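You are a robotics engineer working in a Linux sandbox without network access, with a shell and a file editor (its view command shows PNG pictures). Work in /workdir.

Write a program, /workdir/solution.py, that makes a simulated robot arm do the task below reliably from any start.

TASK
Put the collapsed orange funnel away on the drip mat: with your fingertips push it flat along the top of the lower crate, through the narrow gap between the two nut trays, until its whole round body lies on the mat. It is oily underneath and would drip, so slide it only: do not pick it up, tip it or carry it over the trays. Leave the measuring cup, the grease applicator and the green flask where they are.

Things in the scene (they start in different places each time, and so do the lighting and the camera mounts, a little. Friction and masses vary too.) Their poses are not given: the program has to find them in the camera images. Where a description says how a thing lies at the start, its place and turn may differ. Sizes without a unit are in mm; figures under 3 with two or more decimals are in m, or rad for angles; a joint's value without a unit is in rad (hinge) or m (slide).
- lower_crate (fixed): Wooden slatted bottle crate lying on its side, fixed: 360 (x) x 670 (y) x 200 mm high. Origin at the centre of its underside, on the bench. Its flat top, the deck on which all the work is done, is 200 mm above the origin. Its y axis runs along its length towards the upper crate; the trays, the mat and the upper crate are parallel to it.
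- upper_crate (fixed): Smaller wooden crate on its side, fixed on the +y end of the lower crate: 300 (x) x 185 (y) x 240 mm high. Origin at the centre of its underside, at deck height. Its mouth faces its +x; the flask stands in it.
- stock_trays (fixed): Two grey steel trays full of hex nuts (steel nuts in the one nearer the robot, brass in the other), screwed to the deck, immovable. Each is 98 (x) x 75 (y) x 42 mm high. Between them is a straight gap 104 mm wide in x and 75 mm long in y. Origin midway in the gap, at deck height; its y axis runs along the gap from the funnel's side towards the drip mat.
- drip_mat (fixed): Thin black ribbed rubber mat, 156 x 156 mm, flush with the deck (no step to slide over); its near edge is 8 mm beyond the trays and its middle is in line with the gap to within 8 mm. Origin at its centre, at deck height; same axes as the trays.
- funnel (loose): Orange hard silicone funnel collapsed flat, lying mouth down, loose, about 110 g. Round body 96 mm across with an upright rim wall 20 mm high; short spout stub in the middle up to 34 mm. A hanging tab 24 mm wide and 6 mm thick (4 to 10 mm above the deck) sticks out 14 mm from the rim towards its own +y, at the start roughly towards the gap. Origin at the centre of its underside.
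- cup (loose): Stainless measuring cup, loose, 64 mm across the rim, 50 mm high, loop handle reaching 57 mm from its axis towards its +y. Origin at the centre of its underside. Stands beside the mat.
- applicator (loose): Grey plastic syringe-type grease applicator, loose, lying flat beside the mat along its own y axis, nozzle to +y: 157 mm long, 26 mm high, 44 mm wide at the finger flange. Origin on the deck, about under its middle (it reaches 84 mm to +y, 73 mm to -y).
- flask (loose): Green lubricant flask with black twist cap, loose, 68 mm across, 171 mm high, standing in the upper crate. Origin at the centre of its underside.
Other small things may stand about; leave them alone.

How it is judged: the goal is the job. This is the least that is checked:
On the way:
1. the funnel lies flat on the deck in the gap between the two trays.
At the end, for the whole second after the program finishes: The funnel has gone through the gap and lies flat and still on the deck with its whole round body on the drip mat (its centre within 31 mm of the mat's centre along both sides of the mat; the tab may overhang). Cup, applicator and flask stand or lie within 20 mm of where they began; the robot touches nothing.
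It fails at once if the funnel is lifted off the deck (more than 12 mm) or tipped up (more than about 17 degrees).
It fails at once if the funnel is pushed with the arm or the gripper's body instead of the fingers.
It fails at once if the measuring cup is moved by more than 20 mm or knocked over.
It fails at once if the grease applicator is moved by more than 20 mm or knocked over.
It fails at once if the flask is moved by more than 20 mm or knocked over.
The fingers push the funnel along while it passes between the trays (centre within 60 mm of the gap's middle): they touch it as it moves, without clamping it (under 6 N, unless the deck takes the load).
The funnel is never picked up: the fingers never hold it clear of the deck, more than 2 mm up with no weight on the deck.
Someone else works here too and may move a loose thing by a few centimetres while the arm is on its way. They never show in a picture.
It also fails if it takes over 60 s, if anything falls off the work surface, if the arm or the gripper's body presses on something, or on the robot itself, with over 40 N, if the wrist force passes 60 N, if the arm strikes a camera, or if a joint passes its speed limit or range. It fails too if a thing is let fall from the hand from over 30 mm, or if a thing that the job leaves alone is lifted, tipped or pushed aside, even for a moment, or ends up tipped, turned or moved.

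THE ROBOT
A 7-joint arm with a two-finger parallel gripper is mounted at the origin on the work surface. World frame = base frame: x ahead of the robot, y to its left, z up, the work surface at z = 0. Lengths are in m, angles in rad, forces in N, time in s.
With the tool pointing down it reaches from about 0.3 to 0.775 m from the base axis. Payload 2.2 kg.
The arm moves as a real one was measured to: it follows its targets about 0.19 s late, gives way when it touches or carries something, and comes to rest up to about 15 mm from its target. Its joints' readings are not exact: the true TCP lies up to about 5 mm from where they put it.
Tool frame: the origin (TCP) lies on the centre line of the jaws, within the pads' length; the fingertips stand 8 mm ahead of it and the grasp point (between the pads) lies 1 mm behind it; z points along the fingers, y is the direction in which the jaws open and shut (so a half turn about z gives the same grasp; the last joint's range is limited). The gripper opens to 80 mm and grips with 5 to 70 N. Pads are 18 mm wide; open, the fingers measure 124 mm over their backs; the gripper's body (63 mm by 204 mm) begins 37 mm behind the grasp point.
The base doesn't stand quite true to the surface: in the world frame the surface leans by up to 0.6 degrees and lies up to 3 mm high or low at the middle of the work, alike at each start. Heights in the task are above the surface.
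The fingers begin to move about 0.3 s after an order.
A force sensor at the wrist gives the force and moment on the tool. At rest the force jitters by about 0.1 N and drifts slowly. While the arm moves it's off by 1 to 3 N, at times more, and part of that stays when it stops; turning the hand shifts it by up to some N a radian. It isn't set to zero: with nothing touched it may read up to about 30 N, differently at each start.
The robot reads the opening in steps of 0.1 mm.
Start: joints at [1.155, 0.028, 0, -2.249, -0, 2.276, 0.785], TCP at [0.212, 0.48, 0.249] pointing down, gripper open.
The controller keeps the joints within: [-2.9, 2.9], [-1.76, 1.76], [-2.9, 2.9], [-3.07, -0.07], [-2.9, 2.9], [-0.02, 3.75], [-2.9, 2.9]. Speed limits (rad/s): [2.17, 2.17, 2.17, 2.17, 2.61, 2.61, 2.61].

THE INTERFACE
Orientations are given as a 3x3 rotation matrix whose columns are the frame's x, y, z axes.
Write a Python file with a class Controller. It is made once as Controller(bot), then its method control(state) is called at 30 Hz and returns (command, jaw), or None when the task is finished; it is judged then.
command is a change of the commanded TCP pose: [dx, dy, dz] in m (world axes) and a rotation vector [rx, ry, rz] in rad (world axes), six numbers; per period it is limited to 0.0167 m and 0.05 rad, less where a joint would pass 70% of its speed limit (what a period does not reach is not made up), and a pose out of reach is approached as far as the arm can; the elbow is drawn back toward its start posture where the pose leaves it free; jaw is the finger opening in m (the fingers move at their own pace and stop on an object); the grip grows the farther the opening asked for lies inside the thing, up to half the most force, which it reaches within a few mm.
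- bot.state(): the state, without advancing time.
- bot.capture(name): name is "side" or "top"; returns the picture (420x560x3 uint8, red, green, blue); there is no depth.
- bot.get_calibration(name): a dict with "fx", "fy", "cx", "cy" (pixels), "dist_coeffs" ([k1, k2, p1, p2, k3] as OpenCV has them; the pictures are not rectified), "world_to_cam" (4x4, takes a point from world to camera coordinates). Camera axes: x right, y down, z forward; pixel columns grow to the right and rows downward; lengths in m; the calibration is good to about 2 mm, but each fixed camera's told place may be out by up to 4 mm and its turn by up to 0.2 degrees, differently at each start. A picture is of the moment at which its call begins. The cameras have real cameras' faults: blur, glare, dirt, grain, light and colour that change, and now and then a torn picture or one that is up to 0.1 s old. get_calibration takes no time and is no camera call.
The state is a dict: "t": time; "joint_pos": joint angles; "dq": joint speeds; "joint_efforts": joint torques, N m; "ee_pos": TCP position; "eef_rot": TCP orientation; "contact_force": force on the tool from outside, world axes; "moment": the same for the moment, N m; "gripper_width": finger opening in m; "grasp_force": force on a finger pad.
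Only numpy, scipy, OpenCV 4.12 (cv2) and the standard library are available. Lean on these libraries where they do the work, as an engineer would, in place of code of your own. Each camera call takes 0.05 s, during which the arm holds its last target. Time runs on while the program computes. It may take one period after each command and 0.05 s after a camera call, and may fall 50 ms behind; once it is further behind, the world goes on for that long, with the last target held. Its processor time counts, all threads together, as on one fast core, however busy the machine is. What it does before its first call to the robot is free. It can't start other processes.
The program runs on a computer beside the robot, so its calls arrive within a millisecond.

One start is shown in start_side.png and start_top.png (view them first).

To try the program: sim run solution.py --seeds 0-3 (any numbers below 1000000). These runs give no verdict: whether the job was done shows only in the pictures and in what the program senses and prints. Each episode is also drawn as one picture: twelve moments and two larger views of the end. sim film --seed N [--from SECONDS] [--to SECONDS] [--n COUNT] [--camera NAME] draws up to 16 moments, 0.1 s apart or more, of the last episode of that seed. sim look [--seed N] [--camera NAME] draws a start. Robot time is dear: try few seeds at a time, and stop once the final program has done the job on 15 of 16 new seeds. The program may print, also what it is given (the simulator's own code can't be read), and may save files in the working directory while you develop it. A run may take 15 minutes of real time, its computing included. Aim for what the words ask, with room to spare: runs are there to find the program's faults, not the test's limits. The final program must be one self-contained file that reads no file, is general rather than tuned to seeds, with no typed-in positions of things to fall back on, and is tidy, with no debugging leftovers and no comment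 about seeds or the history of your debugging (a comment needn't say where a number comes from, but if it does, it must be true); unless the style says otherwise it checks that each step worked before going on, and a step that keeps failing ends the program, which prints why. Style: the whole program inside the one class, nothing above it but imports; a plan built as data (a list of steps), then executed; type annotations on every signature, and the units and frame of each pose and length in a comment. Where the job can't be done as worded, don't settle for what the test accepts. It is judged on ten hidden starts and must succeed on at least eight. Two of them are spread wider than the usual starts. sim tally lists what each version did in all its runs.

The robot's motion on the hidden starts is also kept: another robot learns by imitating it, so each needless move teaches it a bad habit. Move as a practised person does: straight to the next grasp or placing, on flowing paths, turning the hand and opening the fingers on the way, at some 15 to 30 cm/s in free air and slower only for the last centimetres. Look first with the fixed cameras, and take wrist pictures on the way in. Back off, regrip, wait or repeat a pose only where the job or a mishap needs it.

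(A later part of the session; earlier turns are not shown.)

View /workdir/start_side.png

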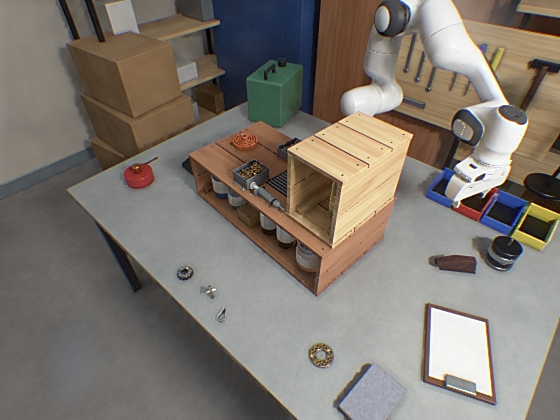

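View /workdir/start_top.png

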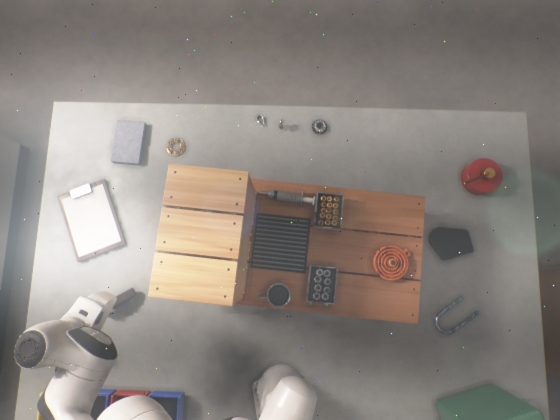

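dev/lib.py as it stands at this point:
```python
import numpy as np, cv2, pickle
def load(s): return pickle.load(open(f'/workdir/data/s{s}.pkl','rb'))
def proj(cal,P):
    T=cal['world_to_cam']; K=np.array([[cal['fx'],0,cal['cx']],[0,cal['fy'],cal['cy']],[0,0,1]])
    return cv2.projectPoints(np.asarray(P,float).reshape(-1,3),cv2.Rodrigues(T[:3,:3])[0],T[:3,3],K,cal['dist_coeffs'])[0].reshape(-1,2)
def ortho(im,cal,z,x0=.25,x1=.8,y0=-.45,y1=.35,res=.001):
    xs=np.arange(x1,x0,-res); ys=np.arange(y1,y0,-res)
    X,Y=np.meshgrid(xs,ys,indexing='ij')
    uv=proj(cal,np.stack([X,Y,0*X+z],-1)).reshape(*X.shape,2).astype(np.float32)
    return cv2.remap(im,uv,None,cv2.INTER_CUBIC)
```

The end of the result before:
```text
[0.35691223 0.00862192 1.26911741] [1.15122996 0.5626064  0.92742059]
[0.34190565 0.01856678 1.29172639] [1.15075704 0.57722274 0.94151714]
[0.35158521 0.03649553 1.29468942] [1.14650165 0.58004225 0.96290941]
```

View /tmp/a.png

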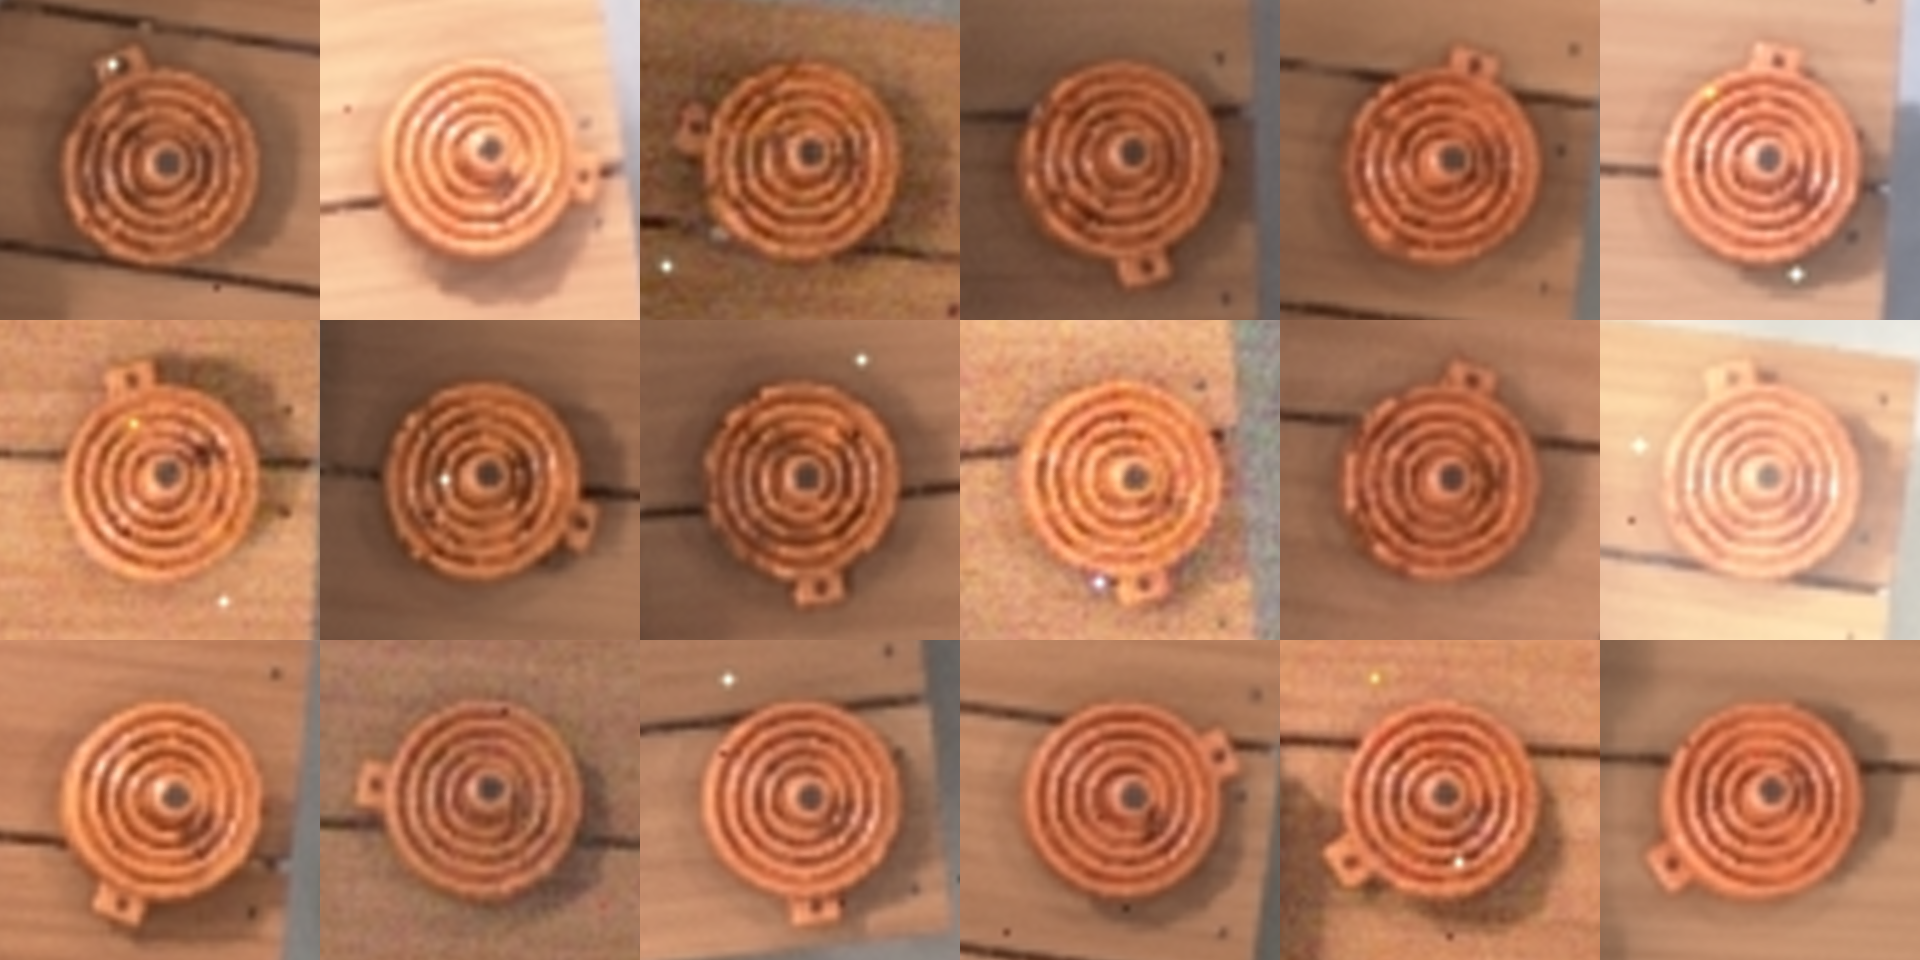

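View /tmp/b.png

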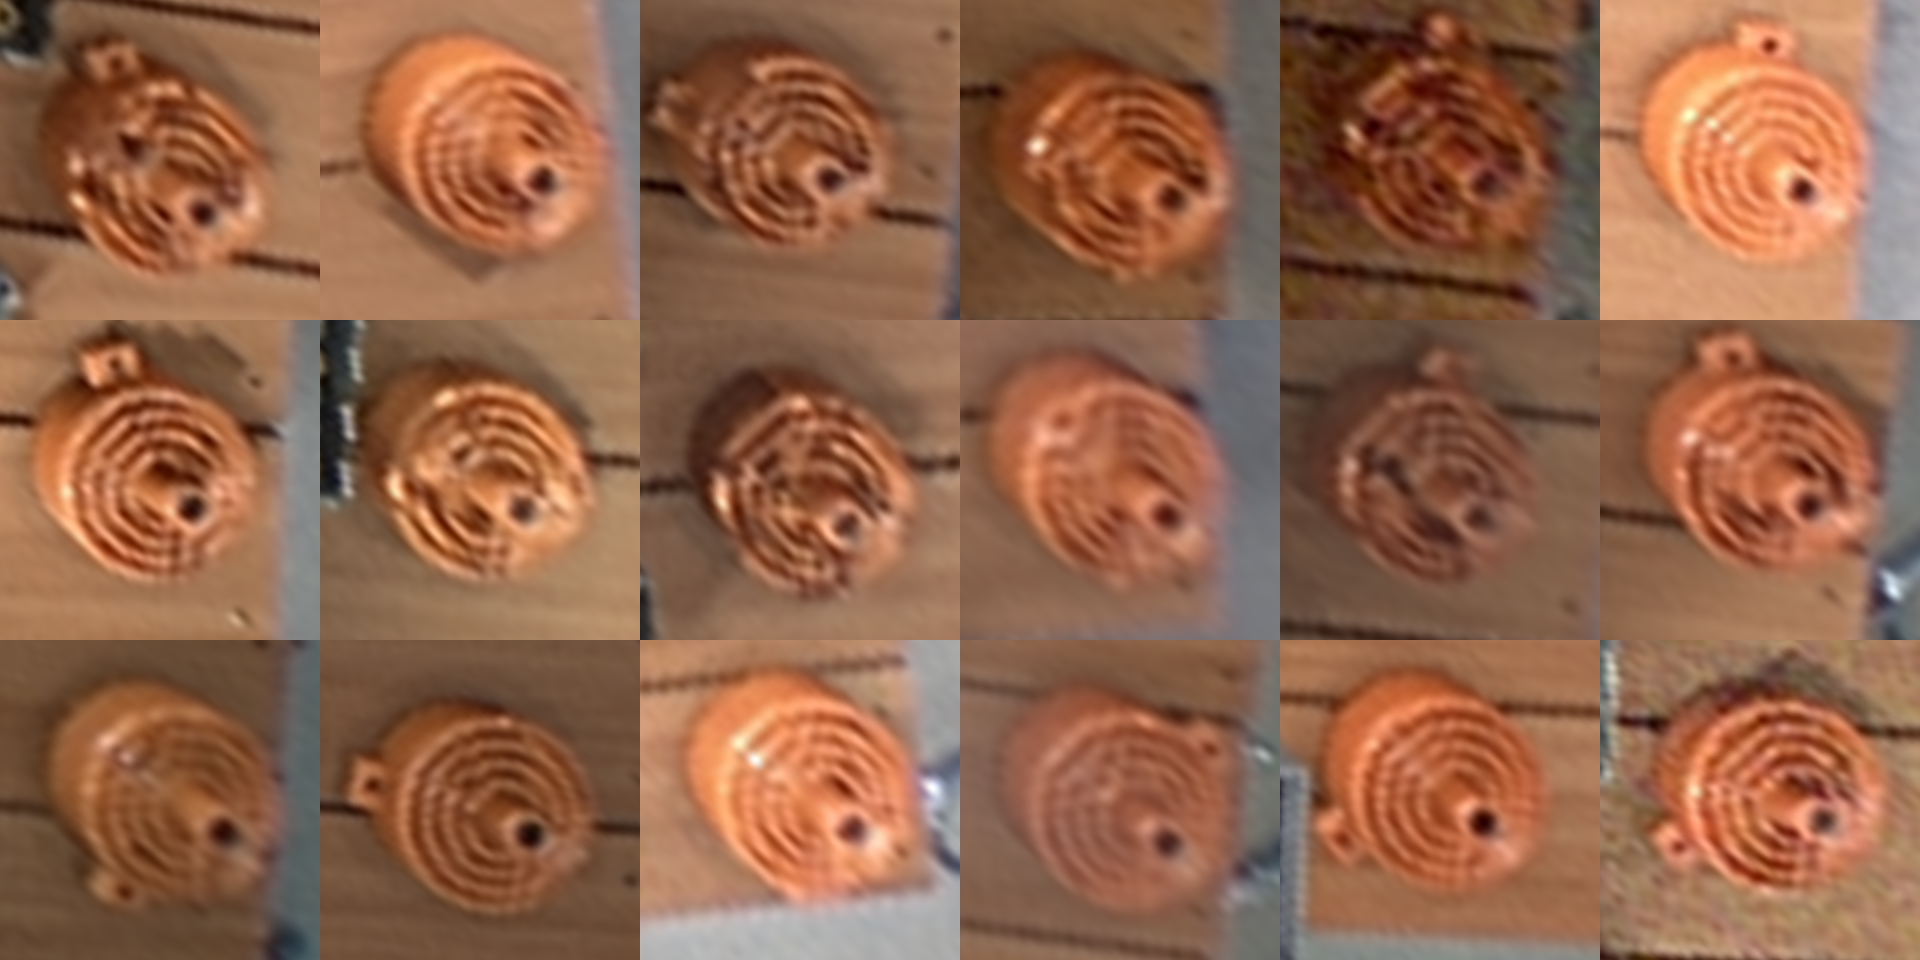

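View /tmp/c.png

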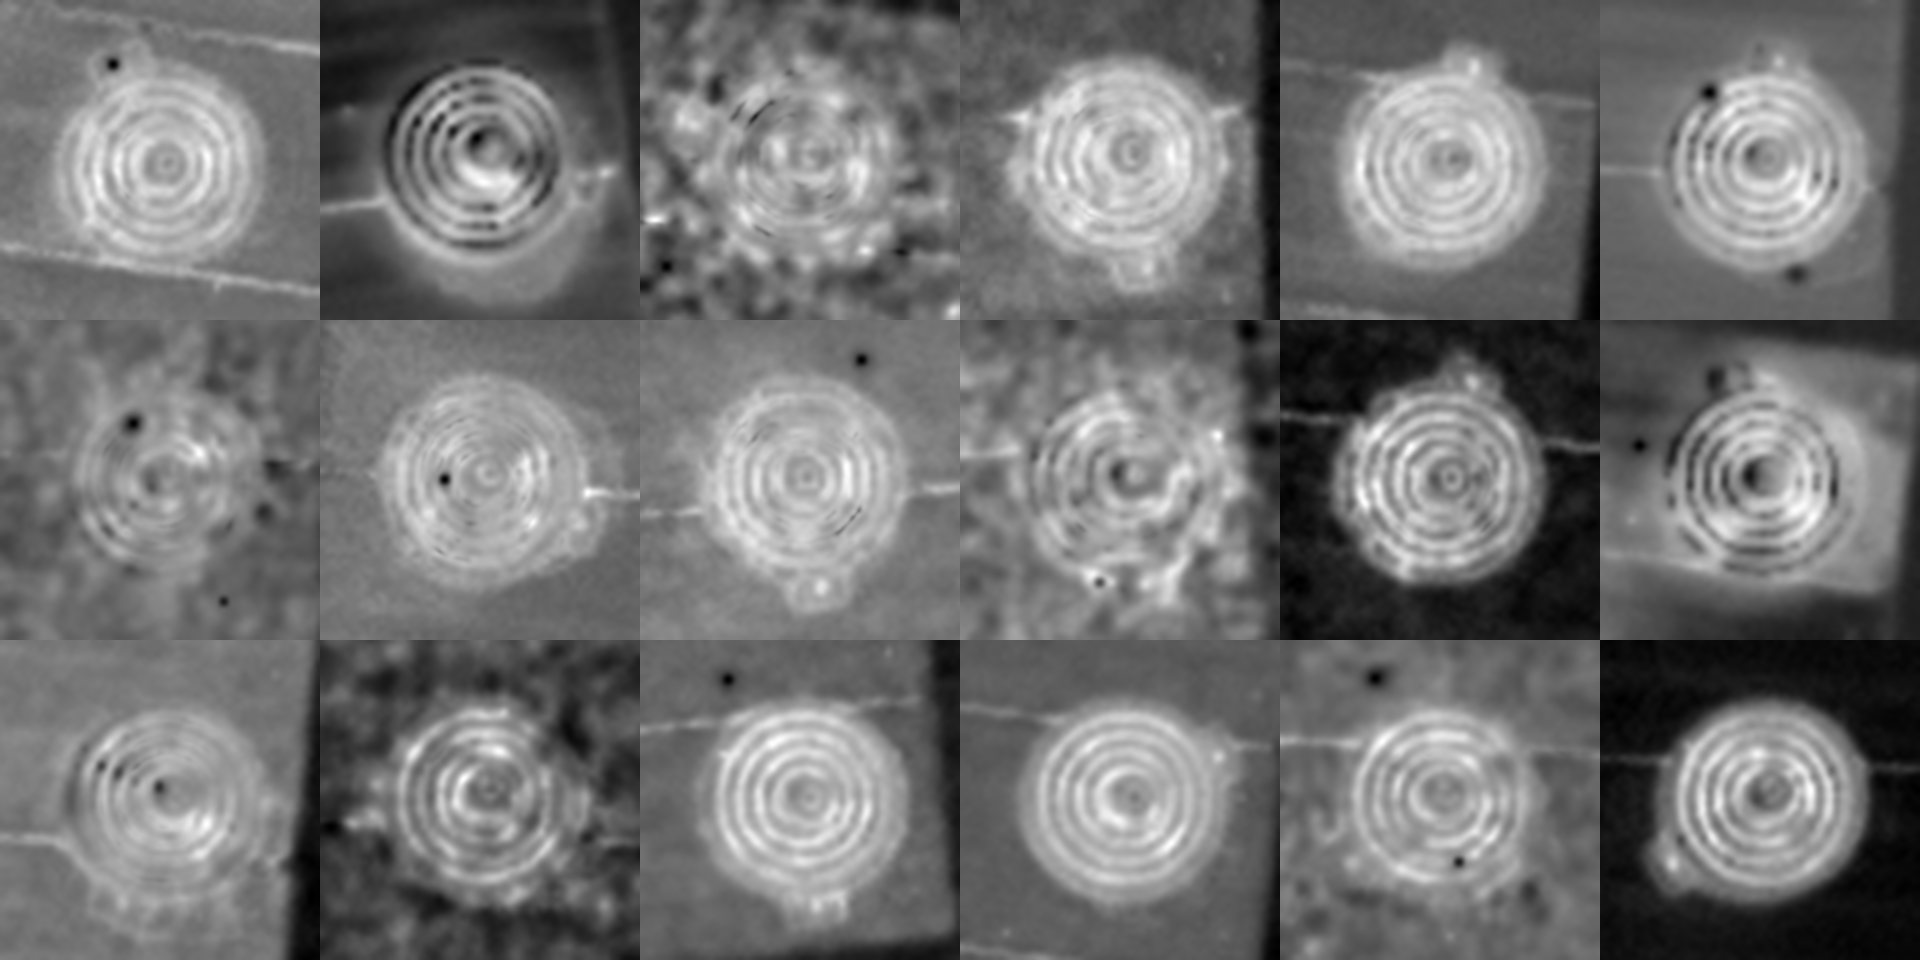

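```bash
cd /workdir/dev; cat > v2.py <<'E'
from lib import *
from scipy.optimize import minimize
from scipy import ndimage as nd
px={0:(433,270),1:(523,146),2:(470,183),3:(538,175),4:(524,210),5:(397,193),6:(391,175),7:(411,231),8:(395,276),9:(574,324),10:(540,252),11:(450,248),12:(527,225),13:(418,83),14:(443,292),15:(489,278),16:(395,202),17:(450,145)}
r=np.arange(0,70,1.)*1e-3; a=np.radians(np.arange(0,360,5))
P=[];F={}
for s,(u,v) in px.items():
    d=load(s); x=.8-v*.00125;y=.35-u*.00125;cal=d['top_cal']
    T=cal['world_to_cam'];c=-T[:3,:3].T@T[:3,3]
    x+= (c[0]-x)*.018/1.07; y+=(c[1]-y)*.018/1.07
    g=d['top'][0][...,1].astype(np.float32)
    def pol(p):
        X=p[0]*1e-3+r[:,None]*np.cos(a);Y=p[1]*1e-3+r[:,None]*np.sin(a)
        uv=proj(cal,np.stack([X,Y,X*0+.22],-1))
        return nd.map_coordinates(g,uv.T[::-1],order=3,prefilter=False).reshape(X.shape).mean(1)
    o=minimize(lambda p:-np.sum(np.diff(pol(p))[22:47]**2),[x*1e3,y*1e3],method='Nelder-Mead',options=dict(initial_simplex=np.array([x,y])*1e3+[[0,0],[1,0],[0,1]],xatol=.05))
    q=pol(o.x);P.append((q-q[15:47].mean())/q[15:47].std());F[s]=o.x/1e3;print(s,o.x.round(1),(o.x-[x*1e3,y*1e3]).round(1))
for i,v in enumerate(np.mean(P,0)): print(i,round(v,2),round(np.std(P,0)[i],2))
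pickle.dump(F,open('F.pkl','wb'))
o=[]
for s in [0,1,6,11,13,15]:
    d=load(s); im=d['top'][0]; 
    m={0:(.51,0),1:(.63,-.03),6:(.53,.12),11:(.44,.06),13:(.64,.06),15:(.46,0)}[s]
    o.append(ortho(im,d['top_cal'],.242,m[0]-.18,m[0]+.18,m[1]-.16,m[1]+.16,.0005)[:720,:640])
cv2.imwrite('/tmp/a.png',np.vstack([np.hstack(o[:3]),np.hstack(o[3:])])[...,::-1])
E
python3 v2.py
```

View /tmp/a.png

```text
0 [ 457.7 -188.1] [-3.1 -0.2]
1 [ 615.3 -298.4] [ 2.5 -0. ]
2 [ 568.3 -233.7] [ 0.8 -0.8]
3 [ 578.4 -317.3] [ 0.8 -0.6]
4 [ 532.1 -300.4] [-2.1 -0.6]
5 [ 553.5 -144.3] [-1.7 -1. ]
6 [ 577.4 -136.8] [-0.4 -0.5]
7 [ 508.6 -161.7] [ 0.2 -0.8]
8 [ 453.7 -141.2] [ 0.1 -0.3]
9 [ 395.1 -362.3] [ 0.8 -1.3]
10 [ 482.8 -319.5] [-0.4 -0.1]
11 [ 487.7 -209.2] [ 0.1 -0.5]
12 [ 516.4 -305.4] [ 0.3 -2.2]
13 [ 692.3 -170.9] [ 1.4 -1.6]
14 [ 434.9 -201.1] [ 1.  -1.1]
15 [ 451.6 -258.3] [ 0.9 -1.8]
16 [ 545.1 -141.4] [ 0.8 -0. ]
17 [ 615.6 -209.9] [ 0.9 -1.5]
0 -1.3 1.26
1 -1.16 1.24
2 -0.78 1.18
3 -0.25 1.06
4 0.32 0.9
5 0.81 0.73
6 1.14 0.61
7 1.27 0.58
8 1.2 0.63
9 0.97 0.66
10 0.62 0.63
11 0.16 0.53
12 -0.38 0.4
13 -0.86 0.31
14 -1.08 0.3
15 -0.91 0.3
16 -0.39 0.28
17 0.22 0.28
18 0.58 0.3
19 0.43 0.31
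20 -0.2 0.26
21 -1.01 0.18
22 -1.63 0.13
23 -1.75 0.15
24 -1.29 0.2
25 -0.43 0.23
26 0.5 0.24
27 1.06 0.24
28 1.01 0.22
29 0.37 0.2
30 -0.51 0.17
31 -1.21 0.15
32 -1.4 0.14
33 -0.98 0.15
34 -0.09 0.16
35 0.89 0.16
36 1.53 0.16
37 1.57 0.17
38 1.03 0.19
39 0.23 0.19
40 -0.44 0.17
41 -0.72 0.16
42 -0.5 0.17
43 0.09 0.17
44 0.84 0.16
45 1.44 0.18
46 1.67 0.26
47 1.45 0.38
48 0.88 0.5
49 0.19 0.6
50 -0.42 0.66
51 -0.82 0.69
52 -0.99 0.71
53 -0.96 0.71
54 -0.82 0.72
55 -0.62 0.73
56 -0.41 0.73
57 -0.22 0.74
58 -0.06 0.74
59 0.08 0.74
60 0.2 0.75
61 0.3 0.76
62 0.39 0.78
63 0.49 0.81
64 0.6 0.82
65 0.73 0.84
66 0.87 0.85
67 1.02 0.85
68 1.17 0.86
69 1.32 0.86
```

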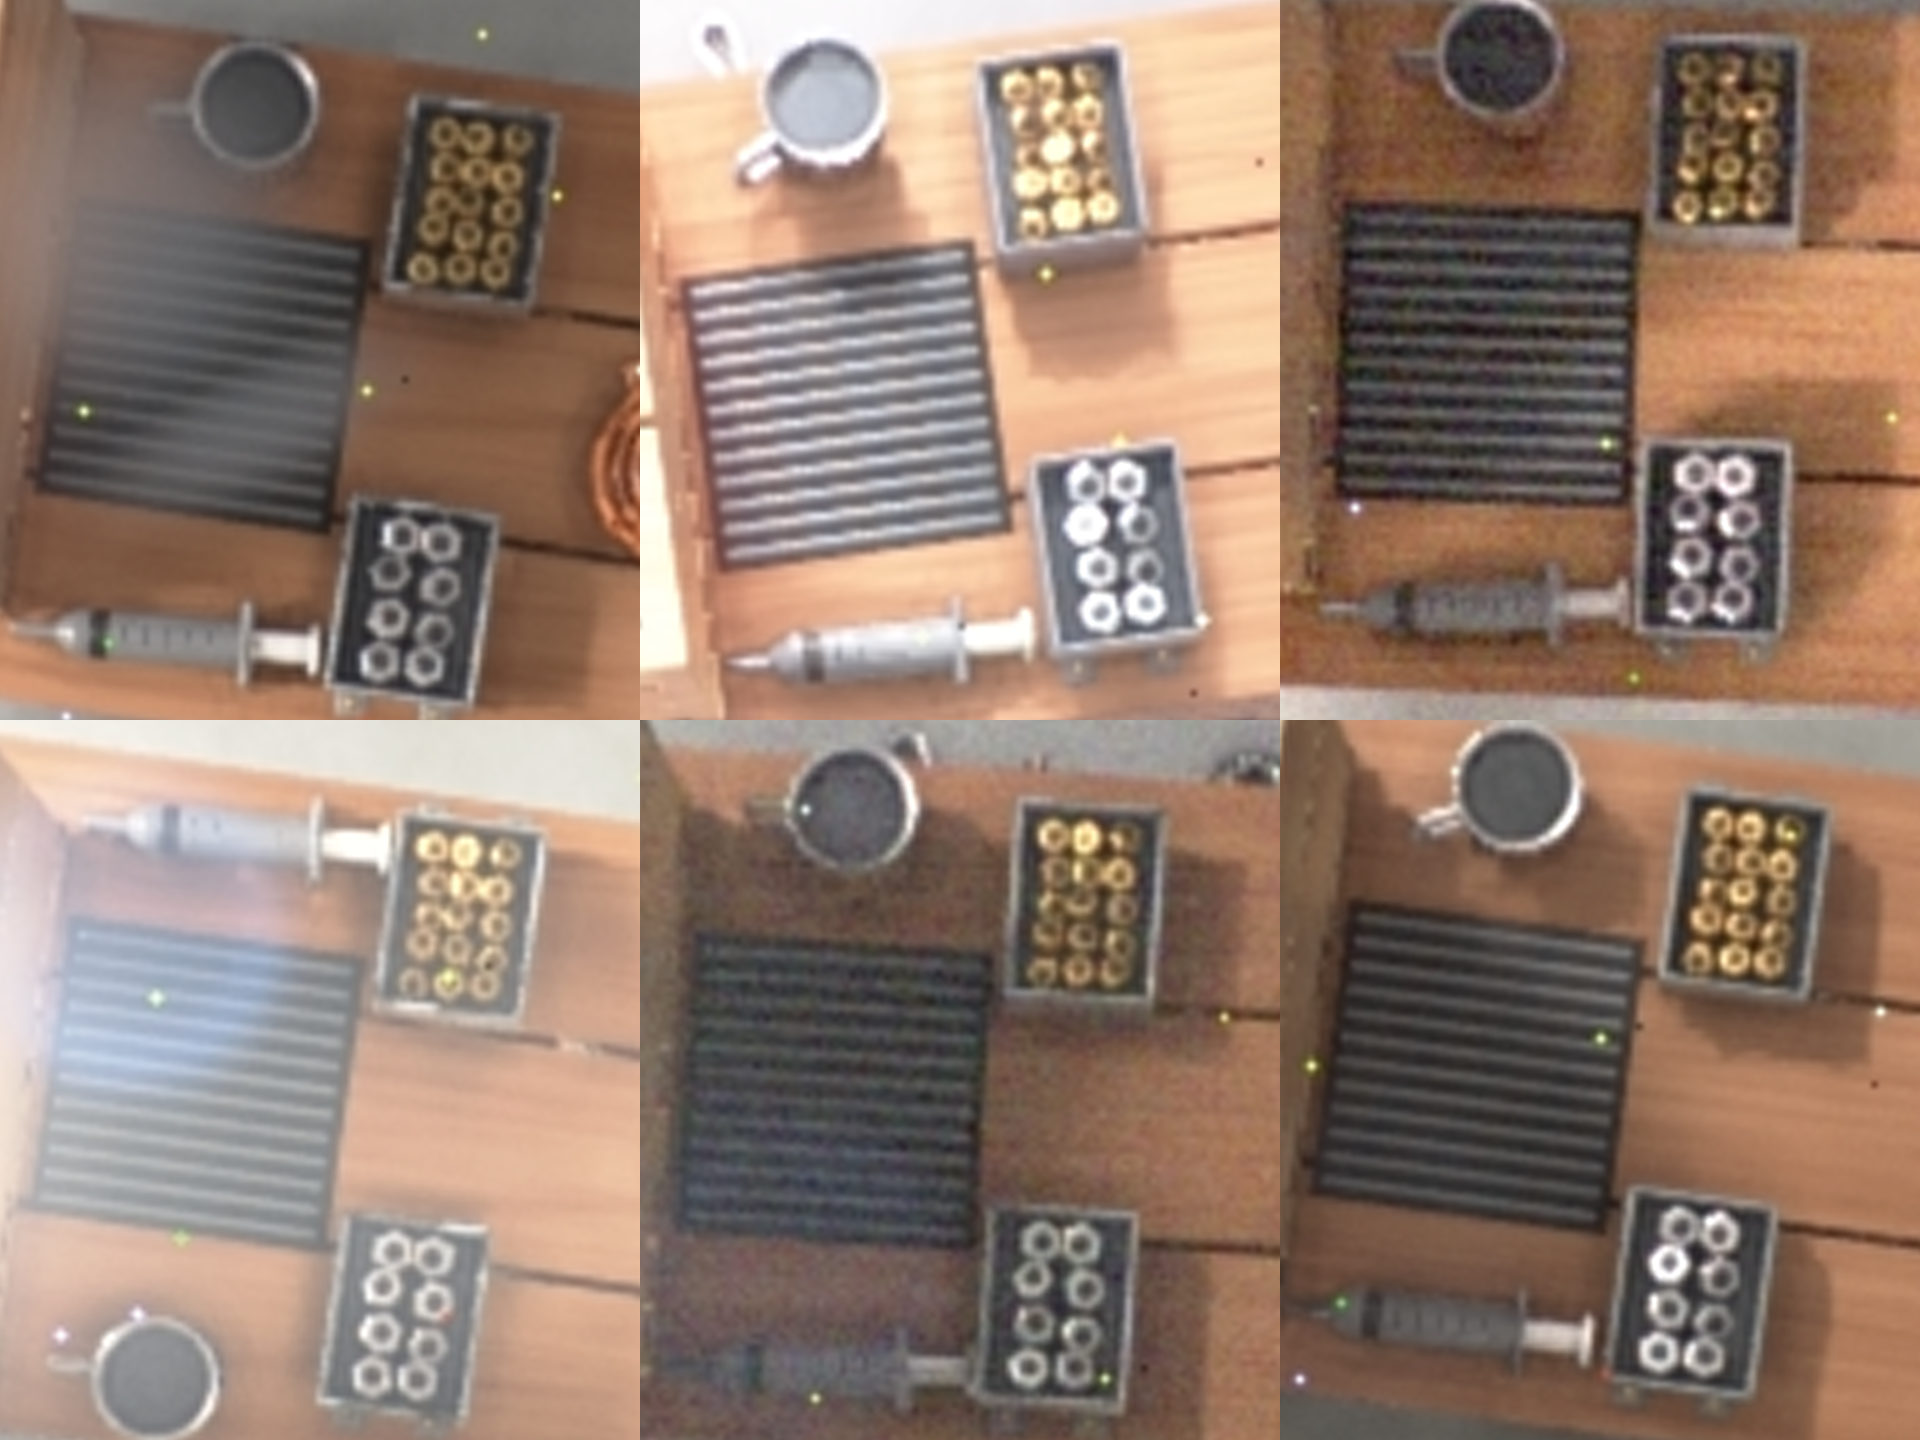

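```bash
cd /workdir/dev; cat > per.py <<'E'
import numpy as np, cv2
from scipy import ndimage, optimize
class P:
    DECK=.2
    @staticmethod
    def rot(a): return np.array([[np.cos(a),-np.sin(a)],[np.sin(a),np.cos(a)]])
    def rectify(s,pic,cal,centre,height,half,res,yaw=0.):
        n=np.round(np.array(half)/res).astype(int); R=s.rot(yaw)
        plane=np.zeros((4,3)); plane[:2,:2]=R*res; plane[:2,2]=centre-R@(n*res); plane[2:,2]=s.DECK+height,1
        K=np.array([[cal['fx'],0,cal['cx']],[0,cal['fy'],cal['cy']],[0,0,1]])
        maps=cv2.initUndistortRectifyMap(K,np.asarray(cal['dist_coeffs']),np.linalg.inv(cal['world_to_cam'][:3]@plane),np.eye(3),tuple(int(v) for v in 2*n+1),cv2.CV_32FC1)
        return cv2.remap(pic,*maps,cv2.INTER_CUBIC,borderMode=cv2.BORDER_REPLICATE)
    def sample(s,im,cal,pts):
        T=cal['world_to_cam'];K=np.array([[cal['fx'],0,cal['cx']],[0,cal['fy'],cal['cy']],[0,0,1]])
        uv=cv2.projectPoints(pts.reshape(-1,3),cv2.Rodrigues(T[:3,:3])[0],T[:3,3],K,cal['dist_coeffs'])[0].reshape(-1,2)
        return ndimage.map_coordinates(im,uv.T[::-1],order=1,mode='nearest').reshape(pts.shape[:-1])
    def funnel(s,pic,cal,near,reach):
        res=.0015
        g=s.rectify(pic[...,1].astype(np.float32),cal,near,.02,(reach+.048,)*2,res)
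        g=cv2.GaussianBlur(g,(0,0),.7)-cv2.GaussianBlur(g,(0,0),2.5)
        g=g/np.sqrt(cv2.GaussianBlur(g*g,(0,0),4)+1.)
        r=np.hypot(*np.mgrid[-32:33,-32:33])*res
        t=(np.cos(2*np.pi*r/.00915)*((r>.016)&(r<.048))).astype(np.float32)
        m=cv2.matchTemplate(g,t,cv2.TM_CCORR)/np.sqrt((t*t).sum()*(t!=0).sum())
        _,sc,_,(u,v)=cv2.minMaxLoc(m[1:-1,1:-1]); q=m[v:v+3,u:u+3]
        sub=[(a[2]-a[0])/(2*(2*a[1]-a[0]-a[2])+1e-9) for a in (q[1],q[:,1])]
        m2=m.copy(); m2[max(0,v-30):v+30,max(0,u-30):u+30]=0
        return near+(np.array([u,v])+1+sub-(np.array(m.shape[::-1])-1)/2)*res,sc,m2.max()
    def gap(s,pic,cal):
        f=cv2.GaussianBlur(pic.astype(np.float32),(0,0),.6)
        warm=(f[...,0]-f[...,2])/(f.sum(2)+30)
        res=.004;c=np.array([.55,0.])
        y,x=np.mgrid[-40:53,-40:41]*res
        t=np.zeros(x.shape,np.float32)
        t[(abs(x)<.15)&(y>-.09)&(y<.04)]=1; t[(abs(x)<.1)&(y>0)&(y<.2)]=.5
        t[(abs(abs(x)-.101)<.049)&(abs(y)<.0375)]=-1; t[(abs(x)<.078)&(abs(y-.1235)<.078)]=-1
        t=t[17:]; t[t!=0]-=t[t!=0].mean()
        best=(-9,)
        for yaw in np.radians(np.arange(-36,37,3)):
            o=s.rectify(warm,cal,c,.02,(.4,.56),res,yaw)
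            m=cv2.matchTemplate(o,t,cv2.TM_CCOEFF_NORMED)
            _,sc,_,(u,v)=cv2.minMaxLoc(m)
            if sc>best[0]: best=(sc,c+s.rot(yaw)@((np.array([u+40-100,v+23-140]))*res),yaw)
        sc,p,yaw=best
        T=cal['world_to_cam'];eye=-T[:3,:3].T@T[:3,3]
        pts=[];nrm=[]
        k=np.linspace(-.85,.85,14)
        for side in(-1,1):
            for sg in(-1,1):
                pts+= [(side*.101+sg*.049,a*.0375) for a in k]+[(side*.101+a*.049,sg*.0375) for a in k]
                nrm+= [(sg,0)]*14+[(0,sg)]*14
        pts=np.array(pts);nrm=np.array(nrm,float)
        def at(q,off,z):
            w=q[:2]*1e-3+(pts+nrm*off)@s.rot(q[2]*.01).T
            return np.c_[w,np.zeros(len(w))+z+s.DECK]
        q0=np.r_[p*1e3,yaw*100]
        facing=(((eye[:2]-at(q0,0,0)[:,:2])*(nrm@s.rot(yaw).T)).sum(1)>0)
        z=np.where(facing,0,.042)
        def fit(cost,q): return optimize.minimize(cost,q,method='Nelder-Mead',options=dict(initial_simplex=q+np.r_[np.zeros((1,3)),np.eye(3)*2],xatol=.05,fatol=1e9)).x
        def sil(q,d): return -(s.sample(warm,cal,at(q,d,z))-s.sample(warm,cal,at(q,-d,z))).mean()
        q=fit(lambda q:sil(q,.006),q0); q1=fit(lambda q:sil(q,.003),q)
        b=np.log(f[...,2]+20)
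        def rim(q): return -(s.sample(b,cal,at(q,-.0012,.042))-s.sample(b,cal,at(q,-.006,.042))).mean()
        q2=fit(rim,q1)
        return sc,q0,q1,q2,-sil(q1,.003),-rim(q2)
if __name__=='__main__':
    from lib import *
    import time
    np.set_printoptions(precision=1,suppress=True)
    p=P();G={}
    for s in range(18):
        d=load(s);t=time.process_time();cal=d['top_cal']
        sc,q0,q1,q2,a,b=p.gap(d['top'][0],cal);t1=time.process_time()
        f,fs,f2=p.funnel(d['top'][0],cal,q1[:2]/1e3+[0,-.2],.25)
        G[s]=q2,f
        print(s,'%.2f'%sc,q1,q0-q1,q2-q1,'%.2f %.2f'%(a,b),'| f',p.rot(-q2[2]/100)@(f*1e3-q2[:2]),'%.2f %.2f  t %.2f %.2f'%(fs,f2,t1-t,time.process_time()-t1))
    pickle.dump(G,open('G.pkl','wb'))
E
python3 per.py
cat > v3.py <<'E'
from lib import *
from per import P
p=P();G=pickle.load(open('G.pkl','rb'))
# hand-read hole positions in the earlier montage
H=[(123,68),(583,177),(695,127),(1147,268),(1474,66),(1778,61),(133,380),(579,522),(821,587),(1144,584),(1473,380),(1733,378),(122,905),(377,784),(818,906),(1219,756),(1352,862),(1672,862)]
o=[];TH={}
for s in range(18):
    d=load(s);u,v=H[s][0]%320-160,H[s][1]%320-160
    cal=d['top_cal'];T=cal['world_to_cam'];c=-T[:3,:3].T@T[:3,3];f=G[s][1]
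    w=np.array([-v,-u])*.0005+(f-c[:2])*.008/1.07
    th=np.arctan2(w[1],w[0]);TH[s]=th
    o.append(p.rectify(np.mean(d['top'],0).astype(np.float32),cal,f+.055*np.array([np.cos(th),np.sin(th)]),.01,(.025,.04),.00033,th))
pickle.dump(TH,open('TH.pkl','wb'))
m=np.mean(o,0);o+= [m,np.clip((m-m.mean((0,1)))*4+128,0,255)]
cv2.imwrite('/tmp/a.png',np.vstack([np.hstack(o[:10]),np.hstack(o[10:])])[...,::-1].clip(0,255).astype(np.uint8))
np.set_printoptions(precision=0,suppress=True,linewidth=200)
for c in range(3): print(m[121-54:121+55:6,76-24:76+37:6,c].T)
E
python3 v3.py
```

View /tmp/a.png

```text
0 0.72 [491.4 -61.4 -14.3] [-0.  -2.2 -1.4] [-2.3  0.5 -0.6] 0.08 0.34 | f [ -12.1 -130.5] 0.80 0.22  t 0.13 0.01
1 0.66 [638.9 -95.5  13.6] [-0.3 -3.8  2.1] [-1.6  1.6 -0. ] 0.06 0.25 | f [ -49.5 -199.5] 0.88 0.13  t 0.12 0.01
2 0.69 [487.4 -50.9 -12.4] [-3.3 -2.5  1.9] [-1.6  0.4  0.3] 0.10 0.36 | f [ 104.  -171.9] 0.79 0.18  t 0.11 0.01
3 0.65 [698.9 330.5 -55.4] [ 0.7 -9.  -7.4] [-23.3  -2.1  14.9] 0.01 0.00 | f [ 131.6 -113.7] 0.12 0.11  t 0.15 0.01
4 0.62 [ 550.6 -105.2  -13. ] [-0.4 -7.5  2.5] [-1.2  1.   0.1] 0.07 0.33 | f [   8.1 -196.9] 0.79 0.13  t 0.11 0.01
5 0.69 [493.6  67.3  -5.8] [-4.1 -0.1  0.6] [-1.9  2.3 -0.8] 0.06 0.31 | f [  75.9 -209.3] 0.88 0.13  t 0.12 0.01
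6 0.68 [543.7  59.9  -3.2] [-5.7 -3.9  3.2] [-2.   0.3 -0.3] 0.09 0.38 | f [  42.6 -195.6] 0.79 0.18  t 0.11 0.01
7 0.65 [468.1 -29.7  -7.8] [-0.1 -6.1  2.5] [-1.7  0.2 -0.3] 0.07 0.36 | f [  52.8 -128.3] 0.80 0.21  t 0.12 0.01
8 0.63 [485.7   1.1   9. ] [-3.7 -4.3  1.5] [-1.6 -0.2 -0.8] 0.07 0.36 | f [ -41.9 -139.1] 0.76 0.16  t 0.12 0.01
9 0.67 [ 447.8 -147.5    8.8] [-2.5 -4.2  1.7] [-2.3  1.6 -0.2] 0.08 0.34 | f [ -68.7 -211.2] 0.84 0.17  t 0.13 0.01
10 0.68 [ 467.1 -155.   -11.1] [-1.9 -1.   0.6] [-1.9  2.1  0.2] 0.08 0.28 | f [  35.5 -163.7] 0.77 0.15  t 0.13 0.01
11 0.74 [422.8   3.5 -14.2] [-1.7  0.7 -1.5] [-0.9  0.6  0.4] 0.04 0.17 | f [  94.5 -202.1] 0.82 0.19  t 0.15 0.01
12 0.68 [ 583.4 -106.6   -9.7] [-4.5 -1.  -0.8] [-0.6  1.5 -0. ] 0.08 0.40 | f [ -46.7 -205.6] 0.89 0.14  t 0.15 0.01
13 0.72 [630.2   3.9  -6.6] [-0.1 -4.   1.3] [-1.7  1.  -0.4] 0.06 0.28 | f [  75.9 -170.8] 0.85 0.17  t 0.14 0.01
14 0.70 [518.1  14.2  11.5] [-1.6 -1.6 -1. ] [-2.   1.2 -0.6] 0.06 0.37 | f [-104.2 -206.2] 0.88 0.14  t 0.14 0.01
15 0.70 [455.7 -60.  -13.6] [-0.7 -2.5  3.1] [-1.6  1.   0.1] 0.08 0.36 | f [  24.4 -197.8] 0.90 0.18  t 0.15 0.01
16 0.72 [631.5 -17.6  -4.4] [-5.5 -2.4  4.4] [-1.4  1.4 -0.1] 0.08 0.37 | f [ -79.1 -128.9] 0.85 0.18  t 0.15 0.01
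17 0.63 [590.  -62.6  -4.1] [-4.  -5.4  4.1] [-1.6  1.1  0.2] 0.07 0.41 | f [  33.  -147.1] 0.91 0.15  t 0.12 0.01
[[166. 175. 185. 195. 202. 207. 210. 209. 206. 205. 207. 210. 210. 208. 203. 195. 186. 175. 166.]
 [149. 155. 166. 178. 190. 199. 204. 200. 195. 191. 195. 201. 204. 202. 194. 182. 169. 158. 151.]
 [146. 148. 158. 173. 188. 200. 201. 191. 178. 170. 176. 190. 200. 200. 191. 176. 160. 149. 147.]
 [150. 152. 163. 179. 195. 207. 203. 185. 162. 151. 161. 185. 202. 205. 195. 177. 158. 147. 148.]
 [154. 159. 170. 186. 202. 213. 207. 186. 160. 151. 165. 191. 209. 210. 198. 179. 161. 150. 150.]
 [157. 162. 174. 190. 206. 216. 214. 198. 177. 170. 185. 206. 216. 213. 200. 181. 164. 154. 152.]
 [159. 165. 175. 189. 203. 214. 216. 209. 200. 195. 203. 212. 215. 211. 198. 182. 167. 157. 155.]
 [162. 164. 171. 180. 190. 199. 202. 202. 199. 196. 197. 200. 200. 196. 186. 175. 165. 159. 158.]
 [166. 166. 167. 170. 174. 177. 179. 179. 177. 174. 174. 176. 176. 175. 170. 166. 163. 161. 161.]
 [170. 169. 168. 168. 167. 167. 167. 166. 162. 159. 159. 161. 162. 163. 164. 165. 165. 164. 164.]
 [173. 172. 171. 170. 169. 169. 167. 166. 161. 157. 158. 161. 163. 164. 165. 166. 167. 167. 167.]]
[[105. 110. 116. 122. 125. 129. 132. 131. 128. 128. 130. 131. 132. 131. 128. 123. 118. 111. 106.]
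 [ 95.  95. 101. 108. 116. 124. 128. 125. 120. 117. 121. 126. 128. 127. 122. 114. 106. 100.  98.]
 [ 95.  93.  97. 106. 117. 126. 127. 119. 108. 101. 106. 118. 127. 127. 121. 111. 101.  96.  98.]
 [102. 100. 104. 114. 125. 134. 131. 115.  95.  85.  94. 115. 131. 133. 127. 115. 102.  97. 101.]
 [107. 107. 112. 122. 133. 140. 135. 116.  93.  86. 100. 124. 139. 140. 132. 118. 106. 101. 104.]
 [109. 110. 117. 127. 138. 144. 142. 128. 110. 105. 120. 140. 147. 144. 135. 122. 111. 105. 107.]
 [112. 113. 119. 128. 137. 145. 146. 141. 133. 130. 138. 146. 148. 145. 135. 124. 114. 109. 110.]
 [114. 114. 117. 122. 128. 134. 136. 136. 135. 132. 133. 136. 136. 133. 127. 120. 114. 111. 112.]
 [118. 116. 115. 115. 116. 117. 119. 119. 117. 114. 115. 117. 117. 117. 115. 115. 114. 114. 115.]
 [123. 121. 118. 116. 114. 113. 112. 111. 108. 105. 105. 107. 109. 111. 113. 115. 117. 118. 118.]
 [126. 124. 123. 121. 120. 118. 117. 116. 112. 108. 109. 112. 114. 115. 117. 119. 121. 121. 121.]]
[[ 75.  78.  82.  85.  87.  89.  92.  92.  90.  90.  91.  92.  92.  91.  89.  86.  82.  78.  75.]
 [ 67.  66.  69.  74.  79.  85.  89.  88.  84.  82.  85.  89.  90.  89.  84.  79.  73.  69.  69.]
 [ 69.  65.  67.  72.  80.  88.  90.  84.  75.  68.  72.  83.  90.  90.  86.  78.  70.  67.  71.]
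 [ 75.  72.  74.  81.  89.  96.  94.  81.  63.  54.  63.  81.  95.  97.  91.  82.  72.  69.  74.]
 [ 80.  78.  81.  88.  96. 103.  99.  82.  62.  55.  68.  90. 103. 103.  96.  85.  76.  73.  77.]
 [ 81.  81.  86.  93. 101. 106. 105.  93.  77.  73.  87. 105. 110. 107.  99.  89.  81.  77.  79.]
 [ 83.  84.  87.  94. 101. 107. 109. 105.  99.  96. 103. 110. 111. 108. 101.  92.  84.  80.  82.]
 [ 85.  84.  85.  88.  93.  98. 100. 101. 100.  98.  99. 100. 100.  99.  93.  88.  84.  82.  84.]
 [ 89.  87.  85.  84.  83.  84.  85.  85.  84.  82.  82.  83.  84.  84.  84.  84.  84.  85.  86.]
 [ 94.  91.  89.  86.  83.  82.  81.  80.  77.  74.  74.  76.  78.  80.  82.  85.  88.  88.  89.]
 [ 97.  95.  93.  91.  90.  88.  87.  86.  82.  79.  80.  82.  84.  86.  87.  89.  91.  91.  91.]]
```

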